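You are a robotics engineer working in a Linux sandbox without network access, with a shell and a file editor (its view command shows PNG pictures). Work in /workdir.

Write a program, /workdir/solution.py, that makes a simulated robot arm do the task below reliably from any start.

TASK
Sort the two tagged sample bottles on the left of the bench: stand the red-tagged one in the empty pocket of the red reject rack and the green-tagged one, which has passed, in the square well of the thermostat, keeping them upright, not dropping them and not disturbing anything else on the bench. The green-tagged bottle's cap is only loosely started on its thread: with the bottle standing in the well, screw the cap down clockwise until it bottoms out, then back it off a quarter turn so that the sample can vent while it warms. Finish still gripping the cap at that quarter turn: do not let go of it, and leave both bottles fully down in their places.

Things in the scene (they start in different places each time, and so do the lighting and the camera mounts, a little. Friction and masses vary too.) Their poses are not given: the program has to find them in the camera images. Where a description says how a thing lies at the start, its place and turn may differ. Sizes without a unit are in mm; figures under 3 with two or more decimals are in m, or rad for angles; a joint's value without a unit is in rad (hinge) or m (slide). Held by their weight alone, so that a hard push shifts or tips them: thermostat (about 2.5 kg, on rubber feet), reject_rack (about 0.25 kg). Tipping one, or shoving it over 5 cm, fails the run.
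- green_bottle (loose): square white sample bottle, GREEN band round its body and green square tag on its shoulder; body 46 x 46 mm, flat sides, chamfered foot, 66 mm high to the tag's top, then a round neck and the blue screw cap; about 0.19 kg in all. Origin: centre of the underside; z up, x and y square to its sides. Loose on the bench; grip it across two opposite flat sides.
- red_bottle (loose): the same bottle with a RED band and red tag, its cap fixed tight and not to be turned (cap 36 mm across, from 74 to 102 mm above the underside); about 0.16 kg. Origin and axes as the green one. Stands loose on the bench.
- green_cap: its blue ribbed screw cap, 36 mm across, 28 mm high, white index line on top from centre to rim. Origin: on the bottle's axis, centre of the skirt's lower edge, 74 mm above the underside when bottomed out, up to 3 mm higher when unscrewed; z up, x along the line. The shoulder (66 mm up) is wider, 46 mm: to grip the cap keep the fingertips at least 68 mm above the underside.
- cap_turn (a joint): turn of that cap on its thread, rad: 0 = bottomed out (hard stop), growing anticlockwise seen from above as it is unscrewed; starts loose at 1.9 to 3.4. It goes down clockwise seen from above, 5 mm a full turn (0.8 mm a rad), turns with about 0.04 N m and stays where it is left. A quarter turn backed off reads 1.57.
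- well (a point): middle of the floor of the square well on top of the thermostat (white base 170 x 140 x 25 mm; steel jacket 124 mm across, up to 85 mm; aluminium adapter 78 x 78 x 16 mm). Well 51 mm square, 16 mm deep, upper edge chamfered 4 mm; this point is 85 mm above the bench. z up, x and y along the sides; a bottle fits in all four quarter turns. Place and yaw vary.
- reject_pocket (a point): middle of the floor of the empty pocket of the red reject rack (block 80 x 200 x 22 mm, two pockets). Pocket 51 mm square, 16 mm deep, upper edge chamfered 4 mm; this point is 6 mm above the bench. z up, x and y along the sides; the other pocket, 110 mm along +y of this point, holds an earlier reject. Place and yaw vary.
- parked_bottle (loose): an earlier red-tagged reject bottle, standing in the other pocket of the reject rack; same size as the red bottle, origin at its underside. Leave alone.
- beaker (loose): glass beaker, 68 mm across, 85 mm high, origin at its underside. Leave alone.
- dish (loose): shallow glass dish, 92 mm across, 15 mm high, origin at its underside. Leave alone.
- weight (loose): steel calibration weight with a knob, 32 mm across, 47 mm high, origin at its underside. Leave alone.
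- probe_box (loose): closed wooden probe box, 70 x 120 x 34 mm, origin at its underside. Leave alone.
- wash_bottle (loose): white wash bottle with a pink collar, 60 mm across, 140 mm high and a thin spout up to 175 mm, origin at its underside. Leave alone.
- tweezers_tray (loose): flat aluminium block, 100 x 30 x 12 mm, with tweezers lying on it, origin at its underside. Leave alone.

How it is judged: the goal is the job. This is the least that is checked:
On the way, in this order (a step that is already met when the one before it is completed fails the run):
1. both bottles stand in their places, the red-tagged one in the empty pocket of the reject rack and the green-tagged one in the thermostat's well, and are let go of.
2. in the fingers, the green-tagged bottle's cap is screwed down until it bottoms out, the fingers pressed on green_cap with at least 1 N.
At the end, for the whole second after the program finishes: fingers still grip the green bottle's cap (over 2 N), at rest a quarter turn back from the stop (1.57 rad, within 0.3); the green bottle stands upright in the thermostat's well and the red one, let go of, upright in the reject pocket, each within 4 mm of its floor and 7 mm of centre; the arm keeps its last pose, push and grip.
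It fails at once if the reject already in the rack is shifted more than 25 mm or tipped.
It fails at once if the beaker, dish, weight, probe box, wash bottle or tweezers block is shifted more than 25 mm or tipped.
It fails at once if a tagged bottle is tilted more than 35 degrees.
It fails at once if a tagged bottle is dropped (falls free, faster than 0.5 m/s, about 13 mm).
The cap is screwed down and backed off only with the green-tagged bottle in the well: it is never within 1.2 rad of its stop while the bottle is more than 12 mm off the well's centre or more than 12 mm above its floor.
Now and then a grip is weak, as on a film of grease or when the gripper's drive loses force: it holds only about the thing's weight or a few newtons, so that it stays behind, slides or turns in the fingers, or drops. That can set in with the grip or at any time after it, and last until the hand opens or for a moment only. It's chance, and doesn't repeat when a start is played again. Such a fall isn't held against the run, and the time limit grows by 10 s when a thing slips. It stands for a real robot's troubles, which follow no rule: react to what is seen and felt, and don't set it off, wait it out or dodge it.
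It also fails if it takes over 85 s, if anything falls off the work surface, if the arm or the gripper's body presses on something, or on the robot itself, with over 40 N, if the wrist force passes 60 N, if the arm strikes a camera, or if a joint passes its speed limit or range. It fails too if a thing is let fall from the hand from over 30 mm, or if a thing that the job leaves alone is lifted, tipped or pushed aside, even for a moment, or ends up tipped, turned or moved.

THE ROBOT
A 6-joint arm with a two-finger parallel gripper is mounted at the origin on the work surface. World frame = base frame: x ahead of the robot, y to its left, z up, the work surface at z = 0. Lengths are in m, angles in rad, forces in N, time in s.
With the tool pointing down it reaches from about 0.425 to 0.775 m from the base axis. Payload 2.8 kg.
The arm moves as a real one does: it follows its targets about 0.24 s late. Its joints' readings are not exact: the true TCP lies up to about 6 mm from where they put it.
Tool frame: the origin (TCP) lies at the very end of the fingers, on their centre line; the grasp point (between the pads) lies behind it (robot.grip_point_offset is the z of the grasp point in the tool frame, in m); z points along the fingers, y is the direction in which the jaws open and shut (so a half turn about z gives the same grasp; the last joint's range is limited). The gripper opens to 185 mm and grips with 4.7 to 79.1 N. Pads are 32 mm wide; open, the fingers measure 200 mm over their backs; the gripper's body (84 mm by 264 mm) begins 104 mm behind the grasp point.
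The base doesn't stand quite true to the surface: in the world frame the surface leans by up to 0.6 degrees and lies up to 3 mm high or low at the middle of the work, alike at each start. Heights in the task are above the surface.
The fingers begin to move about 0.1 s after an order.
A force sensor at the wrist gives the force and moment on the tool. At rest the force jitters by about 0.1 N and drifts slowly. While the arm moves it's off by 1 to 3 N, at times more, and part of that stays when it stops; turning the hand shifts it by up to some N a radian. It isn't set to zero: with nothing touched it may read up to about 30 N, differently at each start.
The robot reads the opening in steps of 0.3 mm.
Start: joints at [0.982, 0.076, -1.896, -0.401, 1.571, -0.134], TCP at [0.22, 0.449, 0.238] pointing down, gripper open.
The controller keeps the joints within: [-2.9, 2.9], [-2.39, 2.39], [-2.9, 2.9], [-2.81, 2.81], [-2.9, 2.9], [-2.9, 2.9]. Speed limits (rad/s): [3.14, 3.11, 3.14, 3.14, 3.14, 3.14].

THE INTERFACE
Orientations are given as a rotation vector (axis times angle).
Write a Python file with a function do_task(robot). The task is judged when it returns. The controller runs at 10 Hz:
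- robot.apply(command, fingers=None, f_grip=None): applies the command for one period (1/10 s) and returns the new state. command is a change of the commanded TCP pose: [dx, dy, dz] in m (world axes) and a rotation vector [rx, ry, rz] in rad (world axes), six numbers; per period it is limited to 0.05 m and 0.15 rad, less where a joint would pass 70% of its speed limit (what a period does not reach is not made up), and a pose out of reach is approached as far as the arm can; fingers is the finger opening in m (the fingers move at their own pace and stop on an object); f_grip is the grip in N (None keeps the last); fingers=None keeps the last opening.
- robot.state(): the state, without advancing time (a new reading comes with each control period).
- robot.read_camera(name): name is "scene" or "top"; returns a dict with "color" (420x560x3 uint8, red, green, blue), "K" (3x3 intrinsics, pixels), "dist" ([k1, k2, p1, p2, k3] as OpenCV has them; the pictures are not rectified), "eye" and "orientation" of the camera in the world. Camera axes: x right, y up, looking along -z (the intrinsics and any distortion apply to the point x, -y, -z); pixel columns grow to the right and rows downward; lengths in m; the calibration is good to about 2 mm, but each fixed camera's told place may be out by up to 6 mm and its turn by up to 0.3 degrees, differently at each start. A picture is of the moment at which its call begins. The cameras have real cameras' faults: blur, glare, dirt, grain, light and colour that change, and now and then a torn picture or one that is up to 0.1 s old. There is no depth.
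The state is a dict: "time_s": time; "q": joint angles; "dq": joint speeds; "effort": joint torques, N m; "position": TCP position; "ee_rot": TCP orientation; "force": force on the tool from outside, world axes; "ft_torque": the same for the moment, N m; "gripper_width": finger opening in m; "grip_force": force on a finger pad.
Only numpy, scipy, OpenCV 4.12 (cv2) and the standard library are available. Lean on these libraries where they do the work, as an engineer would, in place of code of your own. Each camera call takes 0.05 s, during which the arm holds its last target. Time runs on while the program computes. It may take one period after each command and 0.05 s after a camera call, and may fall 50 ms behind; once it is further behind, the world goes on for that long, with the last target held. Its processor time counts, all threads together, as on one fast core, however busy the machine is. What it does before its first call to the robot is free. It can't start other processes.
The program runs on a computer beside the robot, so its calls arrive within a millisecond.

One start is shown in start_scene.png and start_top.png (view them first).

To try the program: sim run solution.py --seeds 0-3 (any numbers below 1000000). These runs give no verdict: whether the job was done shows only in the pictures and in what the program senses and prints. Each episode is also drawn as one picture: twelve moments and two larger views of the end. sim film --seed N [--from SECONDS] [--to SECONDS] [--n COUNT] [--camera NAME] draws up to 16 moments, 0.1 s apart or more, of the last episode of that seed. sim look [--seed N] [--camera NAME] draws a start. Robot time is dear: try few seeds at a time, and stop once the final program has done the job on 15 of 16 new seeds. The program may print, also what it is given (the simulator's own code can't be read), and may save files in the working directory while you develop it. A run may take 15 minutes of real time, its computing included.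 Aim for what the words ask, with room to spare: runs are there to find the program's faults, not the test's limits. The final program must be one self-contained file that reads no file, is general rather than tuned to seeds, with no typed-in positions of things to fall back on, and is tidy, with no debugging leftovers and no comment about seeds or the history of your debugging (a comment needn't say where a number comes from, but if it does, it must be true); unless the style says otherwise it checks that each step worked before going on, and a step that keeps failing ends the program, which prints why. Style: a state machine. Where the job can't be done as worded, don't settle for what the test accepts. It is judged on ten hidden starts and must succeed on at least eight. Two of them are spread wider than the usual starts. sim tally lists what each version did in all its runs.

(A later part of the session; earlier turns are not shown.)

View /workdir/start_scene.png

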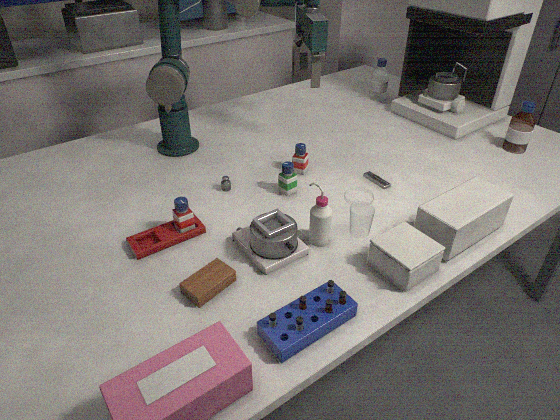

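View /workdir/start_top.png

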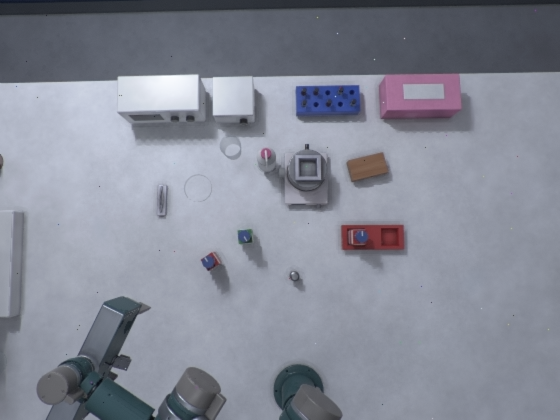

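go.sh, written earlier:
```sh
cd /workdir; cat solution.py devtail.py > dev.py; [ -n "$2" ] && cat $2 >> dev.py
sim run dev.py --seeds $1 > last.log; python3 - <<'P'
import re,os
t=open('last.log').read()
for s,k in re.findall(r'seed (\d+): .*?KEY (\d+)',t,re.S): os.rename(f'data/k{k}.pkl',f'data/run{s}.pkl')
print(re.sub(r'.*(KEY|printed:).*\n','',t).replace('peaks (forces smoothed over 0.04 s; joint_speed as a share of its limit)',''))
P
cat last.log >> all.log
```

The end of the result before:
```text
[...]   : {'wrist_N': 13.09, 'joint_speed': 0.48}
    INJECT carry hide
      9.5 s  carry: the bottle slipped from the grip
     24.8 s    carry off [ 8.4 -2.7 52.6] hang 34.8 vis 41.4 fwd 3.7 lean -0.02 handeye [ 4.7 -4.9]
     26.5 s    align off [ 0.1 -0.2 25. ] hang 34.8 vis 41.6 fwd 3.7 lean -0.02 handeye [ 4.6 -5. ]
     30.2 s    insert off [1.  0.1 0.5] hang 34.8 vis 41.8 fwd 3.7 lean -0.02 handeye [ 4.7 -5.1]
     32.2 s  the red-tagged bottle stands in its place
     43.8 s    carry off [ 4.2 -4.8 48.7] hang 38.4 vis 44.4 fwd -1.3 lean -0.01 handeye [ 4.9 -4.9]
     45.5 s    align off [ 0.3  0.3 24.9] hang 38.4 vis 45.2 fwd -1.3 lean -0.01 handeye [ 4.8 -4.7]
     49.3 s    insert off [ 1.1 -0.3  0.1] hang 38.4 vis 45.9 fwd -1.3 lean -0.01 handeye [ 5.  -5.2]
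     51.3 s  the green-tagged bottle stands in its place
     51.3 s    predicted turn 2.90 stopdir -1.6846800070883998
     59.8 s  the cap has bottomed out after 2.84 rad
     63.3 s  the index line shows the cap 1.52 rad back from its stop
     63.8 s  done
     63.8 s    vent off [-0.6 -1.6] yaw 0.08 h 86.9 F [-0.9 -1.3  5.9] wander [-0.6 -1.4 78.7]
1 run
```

```bash
cd /workdir && cat solution.py
```

```bash
cd /workdir && cat go.sh devtail.py; sim tally
```

```text
"""Sort two tagged sample bottles, then screw down and vent the green one's cap.

Things are found by fitting simple 3-D models to the pictures of both cameras.
Cameras and arm are each out by more than a socket's play, so a held bottle is
lined up with its socket in one and the same picture and then lowered by feel.
The cap's stop is found by feel, and the quarter turn is checked on the cap's
index line. The job itself is the state machine in class Job.
"""
import copy
from collections import Counter, deque
from dataclasses import dataclass

import cv2
import numpy as np
from scipy.optimize import approx_fprime, least_squares
from scipy.spatial.transform import Rotation

cv2.setNumThreads(1)

QUARTER = np.pi / 2
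UP = np.array([0.0, 0.0, 1.0])
PERIOD = 0.1
TIME_LIMIT = 85.0

# The things (m, rad).
BODY, SHOULDER = 0.046, 0.066
CAP, CAP_LOW, CAP_TOP = 0.036, 0.074, 0.102
THREAD = 0.005 / (2 * np.pi)
LOOSE_TURNS = (1.9, 3.4)
SOCKET, SOCKET_DEPTH, CHAMFER = 0.051, 0.016, 0.004
WELL_FLOOR, POCKET_FLOOR, POCKET_PITCH = 0.085, 0.006, 0.110
SPOUT_TOP, SPOUT_REACH = 0.175, 0.06
BEAKER, BEAKER_TOP = 0.068, 0.085

# The cell.
BENCH_PLANE = (-0.002, -0.004, 0.004)   # height at x = 0.55, y = 0; slopes along x and y
TIP_RISE = 0.006                        # the fingertips are seen this much higher than the joints tell
SENSOR_LEVER = 0.27                     # from the wrist sensor to the fingertips
TORQUE_DRIFT = 0.5                      # the most that the torque reading shifts per radian of hand turn
WRIST_RANGE = 2.8
PAD_WIDTH = 0.032

# How the job is done.
GRIP_HEIGHT = 0.034                     # fingertips above a bottle's underside
CAP_GRIP_HEIGHT = 0.079
GRIP_FORCE = 22.0
PICK_OPENING, RELEASE_OPENING, CAP_OPENING = 0.072, 0.064, 0.056
TRAVEL_HEIGHT = 0.175                   # fingertips above the bench
GAUGE_GAP, HOVER_GAP = 0.035, 0.008     # a held bottle's underside above the socket's rim
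GAUGE_TURN = 0.9
STOP_TORQUE = 0.14                      # rise of the wrist torque that marks the cap's stop
BACKLASH = 0.25                         # hand turn lost while the bottle turns in the well


class Failure(Exception):
    """The job cannot go on."""


class Slipped(Exception):
    """The bottle's body is no longer between the fingers."""


def wrap(angle, period=2 * np.pi):
    return (angle + period / 2) % period - period / 2


def heading(angle):
    return np.array([np.cos(angle), np.sin(angle), 0.0])


def bearing(vector):
    return np.arctan2(vector[1], vector[0])


def span(vector):
    """Horizontal length."""
    return np.hypot(vector[0], vector[1])


def on_bench(xy, height=0.0):
    """The point at a height above the slightly leaning bench."""
    level, slope_x, slope_y = BENCH_PLANE
    return np.array([xy[0], xy[1], height + level + slope_x * (xy[0] - 0.55) + slope_y * xy[1]])


# ---------------------------------------------------------------- cameras

class Camera:
    def __init__(self, shot):
        self.K, self.dist = np.array(shot["K"]), np.array(shot["dist"])
        self.eye = np.array(shot["eye"])
        self.axes = Rotation.from_rotvec(shot["orientation"]).as_matrix() * [1, -1, -1]

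    def project(self, points):
        """Pixels of an array of points; cv2.projectPoints is too slow for whole grids."""
        local = (points - self.eye) @ self.axes
        x, y = local[..., 0] / local[..., 2], local[..., 1] / local[..., 2]
        k1, k2, p1, p2, k3 = self.dist
        r = x * x + y * y
        radial = 1 + r * (k1 + r * (k2 + r * k3))
        u = x * radial + 2 * p1 * x * y + p2 * (r + 2 * x * x)
        v = y * radial + 2 * p2 * x * y + p1 * (r + 2 * y * y)
        return np.stack([u, v], -1) * np.diag(self.K)[:2] + self.K[:2, 2]

    def slide(self, point, z):
        """The point at height z that falls on the same pixel as the given one."""
        ray = point - self.eye
        return self.eye + ray * (z - self.eye[2]) / ray[2]

    def moved(self, shift, turn):
        other = copy.copy(self)
        other.eye = self.eye + shift
        other.axes = Rotation.from_rotvec(turn).as_matrix() @ self.axes
        return other


def reconcile(cameras, sightings):
    """Bundle adjustment: nudge both cameras until they agree on where things are.

    sightings[camera] lists the same things as that camera alone places them.
    Returns the corrected cameras, the agreed points and the typical error in pixels.
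    """
    pixels = {name: cam.project(np.array(sightings[name])) for name, cam in cameras.items()}
    first = np.array(sightings["top"])

    def unpack(v):
        nudged = {name: cam.moved(0.003 * shift, 0.0022 * turn)
                  for (name, cam), (shift, turn) in zip(cameras.items(), v[:12].reshape(2, 2, 3))}
        return nudged, first + 0.001 * np.pad(v[12:].reshape(-1, 2), ((0, 0), (0, 1)))

    def errors(v):
        nudged, points = unpack(v)
        return np.array([nudged[name].project(points) - pixels[name] for name in ("top", "scene")])

    solution, weights = np.zeros(12 + 2 * len(first)), np.ones((2, len(first), 1))
    for _ in range(3):
        solution = least_squares(lambda v: np.r_[np.ravel(errors(v) * weights) / 0.3, v[:12]], solution).x
        misses = np.linalg.norm(errors(solution)[1], axis=1)
        weights[1, :, 0] = 1 / (1 + (misses / 0.8) ** 2)    # from the side, one thing may hide another
    return *unpack(solution), np.median(misses)


# ---------------------------------------------------------------- coarse search

PLAN_STEP, PLAN_LOW, PLAN_HIGH = 0.003, np.array([0.20, -0.66]), np.array([0.92, 0.63])
PLAN_GRID = np.stack(np.meshgrid(*map(np.arange, PLAN_LOW, PLAN_HIGH, [PLAN_STEP] * 2)), -1)


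def plan_view(view, z):
    """The picture resampled as a map of the level plane at height z."""
    cam, image = view
    points = np.dstack([PLAN_GRID, np.full(PLAN_GRID.shape[:2], z)])
    return cv2.remap(image, cam.project(points).astype(np.float32), None, cv2.INTER_LINEAR,
                     borderMode=cv2.BORDER_REPLICATE)


def tint(rgb, colour):
    """How strongly a colour shows in values scaled so that white is 1."""
    r, g, b = np.moveaxis(rgb, -1, 0)
    excess = {"red": r - np.maximum(g, b) - 1.5 * np.abs(g - b), "green": g - np.maximum(r, b),
              "blue": b - np.maximum(r, g), "pink": np.minimum(r - g, 2 * (b - g))}[colour]
    return excess / ((r + g + b) / 3 + 0.15)


def tint_map(view, z, colour):
    plan = plan_view(view, z)
    small = cv2.resize(plan, None, fx=0.25, fy=0.25, interpolation=cv2.INTER_AREA)
    bench = cv2.resize(cv2.medianBlur(small.astype(np.uint8), 25), plan.shape[1::-1])
    return np.clip(tint(plan / (bench + np.float32(1)), colour), 0, 0.3)


def stencil(size, distance):
    """Kernel that is 1 where distance(x, y) is negative."""
    n = int(size / PLAN_STEP / 2)
    y, x = np.mgrid[-n:n + 1, -n:n + 1] * PLAN_STEP
    return np.clip(0.5 - distance(x, y) / PLAN_STEP, 0, 1).astype(np.float32)


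def oblong(yaw, length, width):
    c, s = np.cos(yaw), np.sin(yaw)
    return lambda x, y: np.maximum(abs(c * x + s * y) - length / 2, abs(c * y - s * x) - width / 2)


def circle(diameter):
    return lambda x, y: np.hypot(x, y) - diameter / 2


def outline(shape, offset=0.0, width=0.008):
    return lambda x, y: abs(shape(x, y) - offset) - width / 2


def contrast(plan, size, core, surround):
    """Mean over one shape minus mean over another, at every place of the map."""
    a, b = stencil(size, core), stencil(size, surround)
    return cv2.filter2D(plan, -1, a / a.sum() - b / b.sum(), borderType=cv2.BORDER_REPLICATE)


def blobs(view, z, colour, diameter):
    shape = circle(diameter)
    score = contrast(tint_map(view, z, colour), diameter + 0.07, shape, outline(shape, 0.028))
    return np.maximum(score, 0)


def peak(score):
    _, value, _, (column, row) = cv2.minMaxLoc(score)
    return value, PLAN_GRID[row, column]


def near(point, radius):
    return np.linalg.norm(PLAN_GRID - point[:2], axis=-1) < radius


def spot_rack(view):
    """Score, middle of the empty pocket, yaw."""
    red = tint_map(view, POCKET_FLOOR + SOCKET_DEPTH, "red")
    found = []
    for yaw in np.radians(np.arange(-90, 90, 7.5)):
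        block = oblong(yaw, 0.08, 0.2)
        found.append((*peak(contrast(red, 0.26, block, outline(block, 0.012, 0.016))), yaw))
    score, middle, yaw = max(found, key=lambda f: f[0])
    blue = blobs(view, POCKET_FLOOR + CAP_TOP, "blue", CAP)
    half = heading(yaw + QUARTER)[:2] * POCKET_PITCH / 2
    if blue[near(middle - half, 0.02)].sum() > blue[near(middle + half, 0.02)].sum():
        half, yaw = -half, yaw + np.pi
    return score, middle - half, yaw


def spot_well(view):
    """Score, middle and yaw of the adapter's bright square frame."""
    grey = cv2.cvtColor(plan_view(view, WELL_FLOOR + SOCKET_DEPTH), cv2.COLOR_RGB2GRAY)
    grey -= cv2.GaussianBlur(grey, (0, 0), 3)
    found = []
    for yaw in np.radians(np.arange(-45, 45, 7.5)):
        frame = stencil(0.1, outline(oblong(yaw, 0.068, 0.068), width=0.01))
        frame -= cv2.GaussianBlur(frame, (0, 0), 3)
        score = cv2.matchTemplate(np.pad(grey, len(frame) // 2), frame, cv2.TM_CCOEFF_NORMED)
        found.append((*peak(score), yaw))
    return max(found, key=lambda f: f[0])


def spot_bottle(views, colour, height, parked):
    """Score and place of a blue cap over a tag of the colour, other than the parked bottle."""
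    top, scene = views["top"], views["scene"]
    score = np.sqrt(blobs(top, height + CAP_TOP, "blue", CAP) * blobs(top, height + SHOULDER, colour, 0.06))
    score += np.sqrt(blobs(scene, height + 0.09, "blue", CAP) * blobs(scene, height + 0.045, colour, 0.06)) / 2
    score[near(parked, 0.06)] = 0
    return peak(score)


def spot_wash_bottle(view):
    """A small pink collar with nothing pink round it."""
    pink = tint_map(view, 0.13, "pink")
    ring = stencil(0.1, outline(circle(0.08))).astype(np.uint8)
    return peak(cv2.blur(pink, (7, 7)) - cv2.dilate(cv2.blur(pink, (3, 3)), ring))[1]


def spot_beaker(view, bottles):
    """Places beside the bottles that may be the beaker: discs a little darker all round their rim."""
    grey = np.log(cv2.cvtColor(plan_view(view, BEAKER_TOP), cv2.COLOR_RGB2GRAY) + 5)

    def arc(diameter, angle):
        ring, (c, s, _) = outline(circle(diameter), width=0.005), heading(angle)
        return lambda x, y: np.maximum(ring(x, y), abs(c * y - s * x) - 0.27 * (c * x + s * y))

    steps = [contrast(grey, 0.09, arc(BEAKER + 0.008, a), arc(BEAKER - 0.006, a)) for a in np.arange(12) * np.pi / 6]
    score = np.sort(steps, axis=0)[2]
    for base in bottles:
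        score[near(base, 0.085)] = 0
    return [xy for value, xy in (peak(score * near(base, 0.13)) for base in bottles) if value > 0.015]


# ---------------------------------------------------------------- models
# A model is a list of layers from back to front, a layer a list of (material, face),
# a face a convex polygon whose corners run anticlockwise seen from outside.

def rectangle(centre, yaw, length, width=None):
    x, y = heading(yaw) * length / 2, heading(yaw + QUARTER) * (width or length) / 2
    return centre + np.array([x + y, y - x, -x - y, x - y])


def walls(material, low, high):
    return [(material, np.array([low[i - 1], low[i], high[i], high[i - 1]])) for i in range(4)]


def cylinder(cam, material, base, height, diameter):
    """Two layers: side and top."""
    angles = bearing(cam.eye - base) - QUARTER + np.arange(16) * np.pi / 8
    rim = np.column_stack([np.cos(angles), np.sin(angles), 0 * angles]) * diameter * 0.506
    top = base + height * UP
    return [[(material, np.vstack([base + rim[:9], top - rim[:9]]))], [(material, top + rim)]]


def bottle_model(cam, base, yaw, turn=0.0, hidden=0.003):
    """Body and cap have the widths that fit the pictures best, a little under the true ones."""
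    foot, band_low, band_high, top = (rectangle(base + h * UP, yaw, 0.043)
                                      for h in (hidden, 0.024, 0.048, SHOULDER))
    body = (walls("white", foot, band_low) + walls("tag", band_low, band_high)
            + walls("white", band_high, top) + [("tag", top)])
    neck = cylinder(cam, "white", base + SHOULDER * UP, CAP_LOW - SHOULDER, 0.027)[0]
    cap = cylinder(cam, "cap", base + (CAP_LOW + turn * THREAD) * UP, CAP_TOP - CAP_LOW, 0.035)
    return [body, neck] + cap


def seated_model(cam, base, yaw, turn=0.0):
    return bottle_model(cam, base, yaw, turn, hidden=SOCKET_DEPTH - CHAMFER)


def index_line_model(base, turn, direction):
    """The line looks 2 mm higher than the cap's outline puts it."""
    middle = base + (CAP_TOP + turn * THREAD + 0.0022) * UP + 0.0095 * heading(direction)
    return [[("line", rectangle(middle, direction, 0.016, 0.003))]]


def socket_model(floor, yaw, low, high):
    """A socket in a block with the given lower and upper outlines."""
    bottom = rectangle(floor, yaw, SOCKET)
    throat = bottom + (SOCKET_DEPTH - CHAMFER) * UP
    mouth = rectangle(floor + SOCKET_DEPTH * UP, yaw, SOCKET + 2 * CHAMFER)
    return [[("socket", bottom)] + walls("socket", throat, bottom),
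            walls("block", low, high) + walls("block", high, mouth) + walls("block", mouth, throat)]


def well_model(cam, floor, yaw):
    """Black seal, jacket with its bright edge, and the bevelled adapter, as they look in the pictures."""
    seal = cylinder(cam, "seal", floor - 0.06 * UP, 0.006, 0.126)
    jacket = cylinder(cam, "steel", floor - 0.054 * UP, 0.054, 0.121)[:1]
    lid = [cylinder(cam, "edge", floor, 0.0, 0.121)[1], cylinder(cam, "steel", floor, 0.0, 0.115)[1]]
    low = rectangle(floor, yaw, 0.078)
    bevel = low + (SOCKET_DEPTH - 0.001) * UP
    inside, block = socket_model(floor, yaw, bevel, rectangle(floor + SOCKET_DEPTH * UP, yaw, 0.076))
    return seal + jacket + lid + [inside, walls("block", low, bevel) + block]


def rack_model(cam, floor, yaw):
    pitch = heading(yaw + QUARTER) * POCKET_PITCH
    low = rectangle(floor + pitch / 2 - POCKET_FLOOR * UP, yaw, 0.08, 0.2)
    high = low + (POCKET_FLOOR + SOCKET_DEPTH) * UP
    return socket_model(floor, yaw, low, high) + seated_model(cam, floor + pitch, yaw)


def with_fingers(cam, layers, tcp, yaw, opening, length=0.12):
    for side in (heading(yaw + QUARTER), heading(yaw - QUARTER)):
        def section(inner, outer, height):
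            middle = tcp + side * (opening + inner + outer) / 2 + height * UP
            return rectangle(middle, yaw, PAD_WIDTH, outer - inner)

        pad = walls("pad", section(0, 0.002, 0), section(0, 0.002, 0.056))
        blade = walls("finger", section(0.002, 0.007, 0), section(0.002, 0.007 + 0.052 * length, length))
        in_front = (cam.eye - tcp) @ side > opening / 2
        layers = layers + [pad, blade] if in_front else [blade, pad] + layers
    return layers


# ---------------------------------------------------------------- model fitting

EDGE_WIDTH = 1.4    # pixels
FEATURES = np.array([[0.1, 0.2, 0.04], [0.5, -0.42, -0.08], [-0.17, -0.33, 0.5]])  # favours hue over shade
< truncated lines 358-873 >
...                   Socket(points[place], yaws[place], points[place].copy()))
                     for colour, place in (("red", "pocket"), ("green", "well"))]
        top = self.cameras["top"], views["top"][1]
        self.backdrop = views["scene"][1]
        self.wash_bottle = spot_wash_bottle(top)
        self.obstacles = [(points["well"], 0.085), (self.parked, 0.033)]
        self.obstacles += [(xy, BEAKER / 2) for xy in spot_beaker(top, [b.base for b in self.todo])]
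        return self.approach

    def find_again(self):
        """Clear the view and look where the bottle has got to."""
        arm, bottle, socket = self.arm, self.bottle, self.bottle.socket
        arm.open(max(arm.opening, RELEASE_OPENING))
        self.travel(self.home[:3], arm.nearest_yaw(self.home, self.home[3]), extra=0.03)
        arm.settle()
        views = {name: self.look(name) for name in ("top", "scene")}
        cam = self.cameras["scene"]

        rim = socket.floor[2] + SOCKET_DEPTH
        score, xy, z = max(((*spot_bottle(views, bottle.colour, z, self.parked), z) for z in (0.0, rim)),
                           key=lambda found: found[0])
        if score < 0.04:
            return self.find_again, f"the {bottle.colour}-tagged bottle is not seen standing anywhere"
        point, yaw, _ = locate(views["top"], bottle.model, np.r_[xy, z], 0.0, 0.006, any_yaw=True)

        def model(p):
            return bottle.model(cam, self.cameras["top"].slide(point, p[0]), yaw)

        heights = np.arange(0, rim + 0.01, 0.005) - z
        (z,), from_side = fit(views["scene"], model, [z], [0.001], [heights], lambda p: model([0]) + model([rim]))
        if not from_side.shows_bottle(bottle.colour):
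            return self.find_again, f"the {bottle.colour}-tagged bottle does not stand upright"
        bottle.base, bottle.yaw = self.cameras["top"].slide(point, z), yaw
        if z < 0.012 and span(bottle.base - socket.floor) > 0.03:
            bottle.base = on_bench(bottle.base)
        if span(bottle.base - socket.floor) < 0.007 and z < socket.floor[2] + 0.004:
            return self.next_bottle
        return self.approach

    # ---- states: moving a bottle

    def approach(self):
        arm, base = self.arm, self.bottle.base
        self.travel(base + (CAP_TOP + 0.03) * UP, self.pick_yaw(), fingers=PICK_OPENING)
        arm.move(base + (CAP_TOP + 0.02) * UP)
        arm.arrive()
        base = base - self.look_at_fingers()
        arm.move(base + (CAP_TOP + 0.015) * UP)
        arm.tare()
        if not arm.move(base + GRIP_HEIGHT * UP, speed=0.06, guard=8.0):
            return self.find_again, "the fingers met something on the way down"
        arm.settle()
        return self.grip

    def grip(self):
        arm = self.arm
        arm.tare()
        if not arm.close(BODY):
            arm.open(PICK_OPENING)
            if not arm.close(BODY):
                return self.find_again, "no firm grip on the bottle's sides"
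        hang = arm.position[2] - self.bottle.base[2]
        self.hold, arm.holding = Hold(hang, hang + TIP_RISE), True
        return self.lift

    def lift(self):
        """Lift a little and feel whether the bottle's weight comes along."""
        arm, start = self.arm, self.arm.target[:3]
        arm.move(start + 0.012 * UP)
        arm.settle()
        arm.wait(1)
        if arm.force[2] < -0.7 and arm.grips(BODY):
            return self.carry
        arm.move(start, speed=0.015, guard=6.0)
        arm.settle()
        arm.open(PICK_OPENING)
        arm.move(start)
        return self.grip, "the grip does not bear the bottle"

    def carry(self):
        """Bring the bottle over its socket, turned aside to show how it sits in the hand."""
        arm, socket = self.arm, self.bottle.socket
        front = self.facing(socket.floor)
        square = front + wrap(socket.yaw - front, QUARTER)
        yaw = front + np.copysign(GAUGE_TURN, square - front)
        point = self.over_socket(GAUGE_GAP, yaw)
        self.travel(point, yaw)
        arm.move(point, speed=0.15)
        arm.arrive()
        seen = self.look_at_hold(gauge=True)
        if seen is None:
            return self.rescue, "the bottle is not seen in the hand"
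        self.note_socket(seen)
        return self.align

    def align(self):
        arm, socket = self.arm, self.bottle.socket
        front = self.facing(socket.floor)
        yaw = front + wrap(socket.yaw - front, QUARTER)
        for _ in range(3):
            point = self.over_socket(HOVER_GAP, yaw)
            arm.rise(point[2])
            arm.move(point, yaw, speed=0.05)
            arm.settle()
            seen = self.look_at_hold()
            if seen is None:
                return self.rescue, "the bottle is not seen in the hand"
            self.note_socket(seen)
            point = self.over_socket(HOVER_GAP, yaw)
            if np.linalg.norm(point - arm.position) < 0.004:
                arm.move(np.r_[(arm.target[:3] + point - arm.position)[:2], point[2] - 0.003])
                return self.insert
        return self.insert, "the bottle does not keep its place over the socket"

    def insert(self):
        arm, socket, cam = self.arm, self.bottle.socket, self.cameras["scene"]
        down = socket.reach[2] + self.hold.hang
        touched = arm.lower_until_touch(down, down - 0.009)
        arm.wait(2)
        seen = self.look_at_hold()
        if seen is None:
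            return self.rescue, "the bottle is not seen in the hand"
        on_floor = cam.slide(seen, socket.floor[2])
        height = seen[2] - socket.floor[2]
        if span(on_floor - socket.floor) < 0.007 or (touched and abs(height) < 0.006):
            self.note_socket(on_floor)
            return self.release
        if touched and span(seen - socket.floor) < 0.004:
            # It looks lined up and yet catches, so it is off along the line of sight: on the far
            # edge if it hangs lower than thought. The higher on the chamfer, the farther off.
            far = np.sign(arm.touch_side(self.hold.hang) @ (seen - cam.eye))
            error = far * 0.55 * (np.clip(height, 0.01, SOCKET_DEPTH) - 0.007)
            self.hold.hang += error
            seen = cam.slide(seen, seen[2] - error)
        self.note_socket(seen)
        return self.align, f"the bottle stopped {1000 * height:.0f} mm above the floor"

    def release(self):
        arm = self.arm
        arm.open(RELEASE_OPENING)
        arm.rise(self.bottle.socket.reach[2] + CAP_TOP + 0.03, speed=0.15)
        arm.settle()
        if self.look_at_seat(self.look()) is None:
            return self.find_again, "the bottle is not seen standing in its socket"
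        return self.next_bottle

    def next_bottle(self):
        self.report(f"the {self.bottle.colour}-tagged bottle stands in its place")
        if len(self.todo) == 1:
            return self.read_cap
        self.todo.pop(0)
        return self.approach

    def rescue(self):
        """If the fingers have still caught the bottle, set it down in its socket or where it stood."""
        arm, base, socket = self.arm, self.bottle.base, self.bottle.socket
        arm.holding = False
        arm.relax()
        arm.wait(2)
        at_socket = span(arm.position - socket.reach) < 0.015
        ground = socket.reach if at_socket else base
        if arm.opening > 0.015 and span(arm.position - ground) > 0.02:
            self.travel(ground, arm.target[3], extra=0.05)
        clear = ground[2] + CAP_TOP + (SOCKET_DEPTH if at_socket else 0.005)
        if arm.opening > 0.015 and arm.target[2] > clear:
            arm.move(np.r_[ground[:2], clear], speed=0.1)
            arm.settle()
        if arm.opening > 0.015 and arm.force[2] < 5.0:
            arm.lower_until_touch(ground[2], ground[2] + GRIP_HEIGHT - 0.005)
        return self.release if at_socket else self.find_again

    # ---- states: the cap

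    def read_cap(self):
        """With the hand open above the cap, tell from the index line how far it is unscrewed."""
        arm, socket = self.arm, self.bottle.socket
        above = socket.reach + (CAP_TOP + 0.03) * UP
        if span(arm.position - above) > 0.02:
            self.travel(above, self.facing(above))
        elif arm.opening < CAP_OPENING - 0.005:
            arm.open(CAP_OPENING)
        if abs(arm.position[2] - above[2]) > 0.005:
            arm.move(above, speed=0.15)
            arm.settle()
        if not socket.reach_checked:
            socket.reach, socket.reach_checked = socket.floor - self.look_at_fingers(), True
        view = self.look(frames=5)
        seat = self.look_at_seat(view)
        if seat is None:
            return self.find_again, "the bottle is not seen standing in the well"
        base, yaw = seat
        line = read_index_line(view, self.bottle.seated(view[0], base, yaw), base, self.bottle.turn)
        if line is not None and self.stop_direction is None:
            # Bottomed out, the line is square to a side; the range at the start tells which.
            least = LOOSE_TURNS[0] + 0.05
            turn = least + (line - yaw - least) % QUARTER
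            self.stop_direction = line - turn + wrap(socket.yaw - yaw, QUARTER)
        if line is not None:
            self.cap_turn = max((line - self.stop_direction + 0.5) % (2 * np.pi) - 0.5, 0.0)
        return self.grip_cap

    def grip_cap(self):
        """Take the cap so that the hand will end up with the index line in view."""
        arm, socket = self.arm, self.bottle.socket
        yaw = self.facing(socket.floor) + min(self.cap_turn, LOOSE_TURNS[1]) - QUARTER
        arm.move(socket.reach + (CAP_TOP + 0.015) * UP, yaw, fingers=CAP_OPENING)
        arm.tare()
        if not arm.move(socket.reach + CAP_GRIP_HEIGHT * UP, speed=0.04, guard=8.0):
            return self.read_cap, "the fingers met something on the way down to the cap"
        arm.settle()
        arm.tare()
        if not arm.close(CAP):
            return self.read_cap, "no firm grip on the cap"
        self.eased = 0.0
        return self.screw_down

    def turn_cap(self, turn):
        """One period of turning: follow the thread and give way a little to loads."""
        arm = self.arm
        shift = arm.give(1.5)
        if span(arm.target[:3] + shift - self.bottle.socket.reach) > 0.005:
            shift = np.zeros(3)
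        excess = arm.force[2] - np.clip(arm.force[2], -2.5, 5.0)
        ease = np.clip(0.00004 * excess, -0.0008 - self.eased, 0.0008 - self.eased)
        self.eased += ease
        arm.step(shift + (turn * THREAD + ease) * UP, turn)

    def screw_down(self):
        """Turn clockwise until the torque rises faster than the sensor's drift can explain."""
        arm, start = self.arm, self.arm.yaw
        recent = deque([(arm.yaw, arm.twist)], maxlen=5)

        def resists():
            return any(arm.twist - twist > STOP_TORQUE + TORQUE_DRIFT * abs(yaw - arm.yaw) for yaw, twist in recent)

        while not resists():
            left = self.cap_turn - (start - arm.target[3])
            if left < -0.7 or arm.state["q"][5] > WRIST_RANGE - 0.1 or not arm.grips(CAP):
                arm.settle()
                return self.read_cap, "the cap's stop was not reached"
            recent.append((arm.yaw, arm.twist))
            self.turn_cap(-0.08 if left > 0.2 else -0.03)
        arm.step(turn=arm.yaw - 0.02 - arm.target[3])
        lasted = resists()
        arm.wait(3)
        turned = start - arm.yaw
        self.cap_turn -= turned
        if not lasted:
            return self.screw_down, "the resistance did not last"
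        if self.stop_direction is not None and self.cap_turn > QUARTER / 2:
            # The line was counted from the wrong side of the bottle.
            self.stop_direction += QUARTER * round(self.cap_turn / QUARTER)
        self.cap_turn = 0.0
        self.report(f"the cap has bottomed out after {turned:.2f} rad")
        return self.back_off

    def back_off(self):
        """Turn back a quarter, then press lightly so that the bottle rests on the well's floor."""
        arm = self.arm
        goal = arm.yaw + QUARTER + BACKLASH
        if abs(arm.wrist_angle(arm.position, goal)) > WRIST_RANGE:
            return self.read_cap, "the wrist has no room to turn back"
        arm.step((arm.position[2] + 0.0004 - arm.target[2]) * UP)   # takes up the joints' friction
        self.eased = 0.0
        for step in np.diff((goal - arm.target[3]) * (1 - np.cos(np.linspace(0, np.pi, 28))) / 2):
            self.turn_cap(step)
        arm.wait(2)
        arm.step((arm.position[2] - 0.0004 - arm.target[2]) * UP)
        borne = 0
        for _ in range(25):
            borne = borne + 1 if arm.force[2] > 1.0 else 0
            if borne > 4:
                break
            arm.step(-0.0002 * UP * (borne == 0))
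        self.cap_turn = self.bottle.turn = QUARTER
        return self.check_vent

    def check_vent(self):
        trouble = self.vent_trouble()
        if trouble is None:
            self.report("done")
            return None
        if self.cap_redone and self.arm.state["time_s"] > TIME_LIMIT - 14:
            raise Failure(f"{trouble}, and there is no time for another try")
        self.cap_redone = True
        return self.read_cap, trouble

    def vent_trouble(self):
        """What is wrong with the grip, the bottle's seat or the cap's turn, if anything."""
        arm, bottle, socket = self.arm, self.bottle, self.bottle.socket
        view = self.look(frames=5)
        cam, yaw = view[0], arm.yaw

        def model(p, length=0.12):
            base = np.r_[p[:2], socket.floor[2]]
            return with_fingers(cam, bottle.seated(cam, base, p[2]), base + p[3] * UP, yaw, CAP, length)

        p, patch = fit(view, model, [*socket.floor[:2], socket.yaw, CAP_GRIP_HEIGHT + TIP_RISE],
                       [0.001, 0.001, 0.02, 0.001], region=lambda p: model(p, 0.03), backdrop=self.backdrop)
        base = np.r_[p[:2], socket.floor[2]]
        if not patch.shows("tag", bottle.colour) or span(base - socket.floor) > 0.006:
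            return "the bottle is not seen fully down in the well"
        if abs(wrap(yaw - self.facing(base), np.pi)) > 0.7 and self.stop_direction is not None:
            return "a finger hides the index line"
        line = None if self.stop_direction is None else read_index_line(view, model(p), base, QUARTER)
        if line is None:
            self.report("the index line cannot be read; the quarter turn rests on the wrist's angle alone")
        else:
            turn = wrap(line - self.stop_direction - (p[2] - socket.yaw))
            self.report(f"the index line shows the cap {turn:.2f} rad back from its stop")
            if abs(turn - QUARTER) > 0.22:
                return "the cap is not a quarter turn back"
        arm.step()
        return None if arm.grips(CAP) else "the grip on the cap has gone weak"


def do_task(robot):
    try:
        Job(robot).run()
    except Failure as failure:
        print(f"Stopped: {failure}")
```

```text
cd /workdir; cat solution.py devtail.py > dev.py; [ -n "$2" ] && cat $2 >> dev.py
sim run dev.py --seeds $1 > last.log; python3 - <<'P'
import re,os
t=open('last.log').read()
for s,k in re.findall(r'seed (\d+): (?:(?!\nseed ).)*?KEY (\d+)',t,re.S): os.rename(f'data/k{k}.pkl',f'data/run{s}.pkl')
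print(re.sub(r'.*(KEY|printed:).*\n','',t).replace('peaks (forces smoothed over 0.04 s; joint_speed as a share of its limit)',''))
P
cat last.log >> all.log


# ======== dev logging
import pickle, os
_do = do_task
class _Proxy:
    def __init__(s, r): s.r=r; s.L=[]; s.I=[]; s.tag=''; s.job=None
    def state(s): return s.r.state()
    def read_camera(s,n): return s.r.read_camera(n)
    def apply(s,c,**k):
        st=s.r.apply(c,**k); s.L.append((s.tag,s.job.arm.target+np.r_[c[:3],c[5]],st)); return st
def _wrapstate(name):
    f=getattr(Job,name)
    def g(self,*a,**k):
        self.robot.tag=name; self.robot.job=self
        return f(self,*a,**k)
    g.__name__=name; setattr(Job,name,g)
for _n in 'survey find_again approach grip lift carry align insert release rescue read_cap grip_cap screw_down back_off check_vent'.split(): _wrapstate(_n)
_P=[None]; _fit=fit; _F=[]
def fit(view,model,*a,**k):
    p,patch=_fit(view,model,*a,**k)
    _F.append((_P[0].tag,_P[0].job.arm.state['time_s'],len(_P[0].I)-1,view[0].__dict__,model(p),p,view[0].eye[0]>1))
    return p,patch
_look=Job.look
def look(self,name='scene',frames=3):
    v=_look(self,name,frames); self.robot.I.append((self.robot.tag,name,v[1].astype(np.uint8))); return v
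Job.look=look
_lh=Job.look_at_hold
def lh(self,gauge=False):
    r=_lh(self,gauge); s=self.bottle.socket; h=self.hold
    if r is not None: self.report('  %s off %s hang %.1f vis %.1f fwd %.1f lean %.2f handeye %s'%(self.robot.tag,((r-s.floor)*1e3).round(1),h.hang*1e3,_F[-1][5][2]*1e3,h.forward*1e3,h.lean,((r-self.held_base())*1e3).round(1)[:2]))
    return r
Job.look_at_hold=lh
_ls=Job.look_at_seat
def ls(self,view):
    r=_ls(self,view); p=_F[-1][5]; s=self.bottle.socket
    self.report("  seat %s yaw %.2f"%(((p[:2]-s.floor[:2])*1e3).round(1),p[2]-s.yaw)); return r
Job.look_at_seat=ls
_gc=Job.grip_cap
def gc(self):
    self.report('  predicted turn %.2f stopdir %s'%(self.cap_turn,self.stop_direction)); return _gc(self)
gc.__name__='grip_cap'; Job.grip_cap=gc
def do_task(robot):
    P=_P[0]=_Proxy(robot)
    try: _do(P)
    finally:
        k='%.0f'%(1e5*robot.read_camera('top')['eye'][0]); print('KEY',k)
        pickle.dump((P.L,P.I,_F),open('data/k%s.pkl'%k,'wb'))
_lf=Job.look_at_fingers
def lf(self):
    r=_lf(self); self.report('  fingers %s at %s yaw %.2f'%((_F[-1][5]*1e3).round(1),self.arm.position[:2].round(2),self.arm.yaw)); return r
Job.look_at_fingers=lf
_cv=Job.check_vent
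def cv(self):
    r=_cv(self); p=[f[5] for f in _F if len(f[5])==4][-1]; s=self.bottle.socket
    self.report('  vent off %s yaw %.2f h %.1f F %s wander %s'%(((p[:2]-s.floor[:2])*1e3).round(1),p[2]-s.yaw,p[3]*1e3,self.arm.force.round(1),((self.arm.position-s.reach)*1e3).round(1))); return r
cv.__name__='check_vent'; Job.check_vent=cv
versions 1-4: 17 runs
version 5, dev.py: 4 runs, on seeds 3,7-8,11; peak wrist force 22 N, highest fall 0 mm, largest shift of a thing to be left alone 0 mm
version 6, dev.py: 8 runs, on seeds 20-27; peak wrist force 20 N, highest fall 2 mm, largest shift of a thing to be left alone 0 mm
version 7, dev.py: 4 runs, on seeds 21-23,26; peak wrist force 16 N, highest fall 0 mm, largest shift of a thing to be left alone 0 mm
version 8, dev.py: 1 runs, on seeds 30; peak wrist force 10 N, highest fall 5 mm, largest shift of a thing to be left alone 0 mm
version 9, dev.py: 1 runs, on seeds 31; peak wrist force 9 N, highest fall 0 mm, largest shift of a thing to be left alone 0 mm
version 10, dev.py: 1 runs, on seeds 32; peak wrist force 34 N, highest fall 22 mm, largest shift of a thing to be left alone 0 mm
version 11, dev.py: 1 runs, on seeds 31; peak wrist force 13 N, highest fall 0 mm, largest shift of a thing to be left alone 0 mm
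version 12, dev.py: 1 runs, on seeds 32; peak wrist force 2 N, highest fall 22 mm, largest shift of a thing to be left alone 0 mm
version 13, dev.py: 1 runs, on seeds 32; peak wrist force 26 N, highest fall 17 mm, largest shift of a thing to be left alone 0 mm
version 14, dev.py: 8 runs, on seeds 1000-1007; peak wrist force 24 N, highest fall 0 mm, largest shift of a thing to be left alone 0 mm
version 15, dev.py: 1 runs, on seeds 1004; peak wrist force 13 N, highest fall 0 mm, largest shift of a thing to be left alone 0 mm
version 16, dev.py: 1 runs, on seeds 1004; peak wrist force 13 N, highest fall 3 mm, largest shift of a thing to be left alone 0 mm
The program as it stands hasn't run.
```

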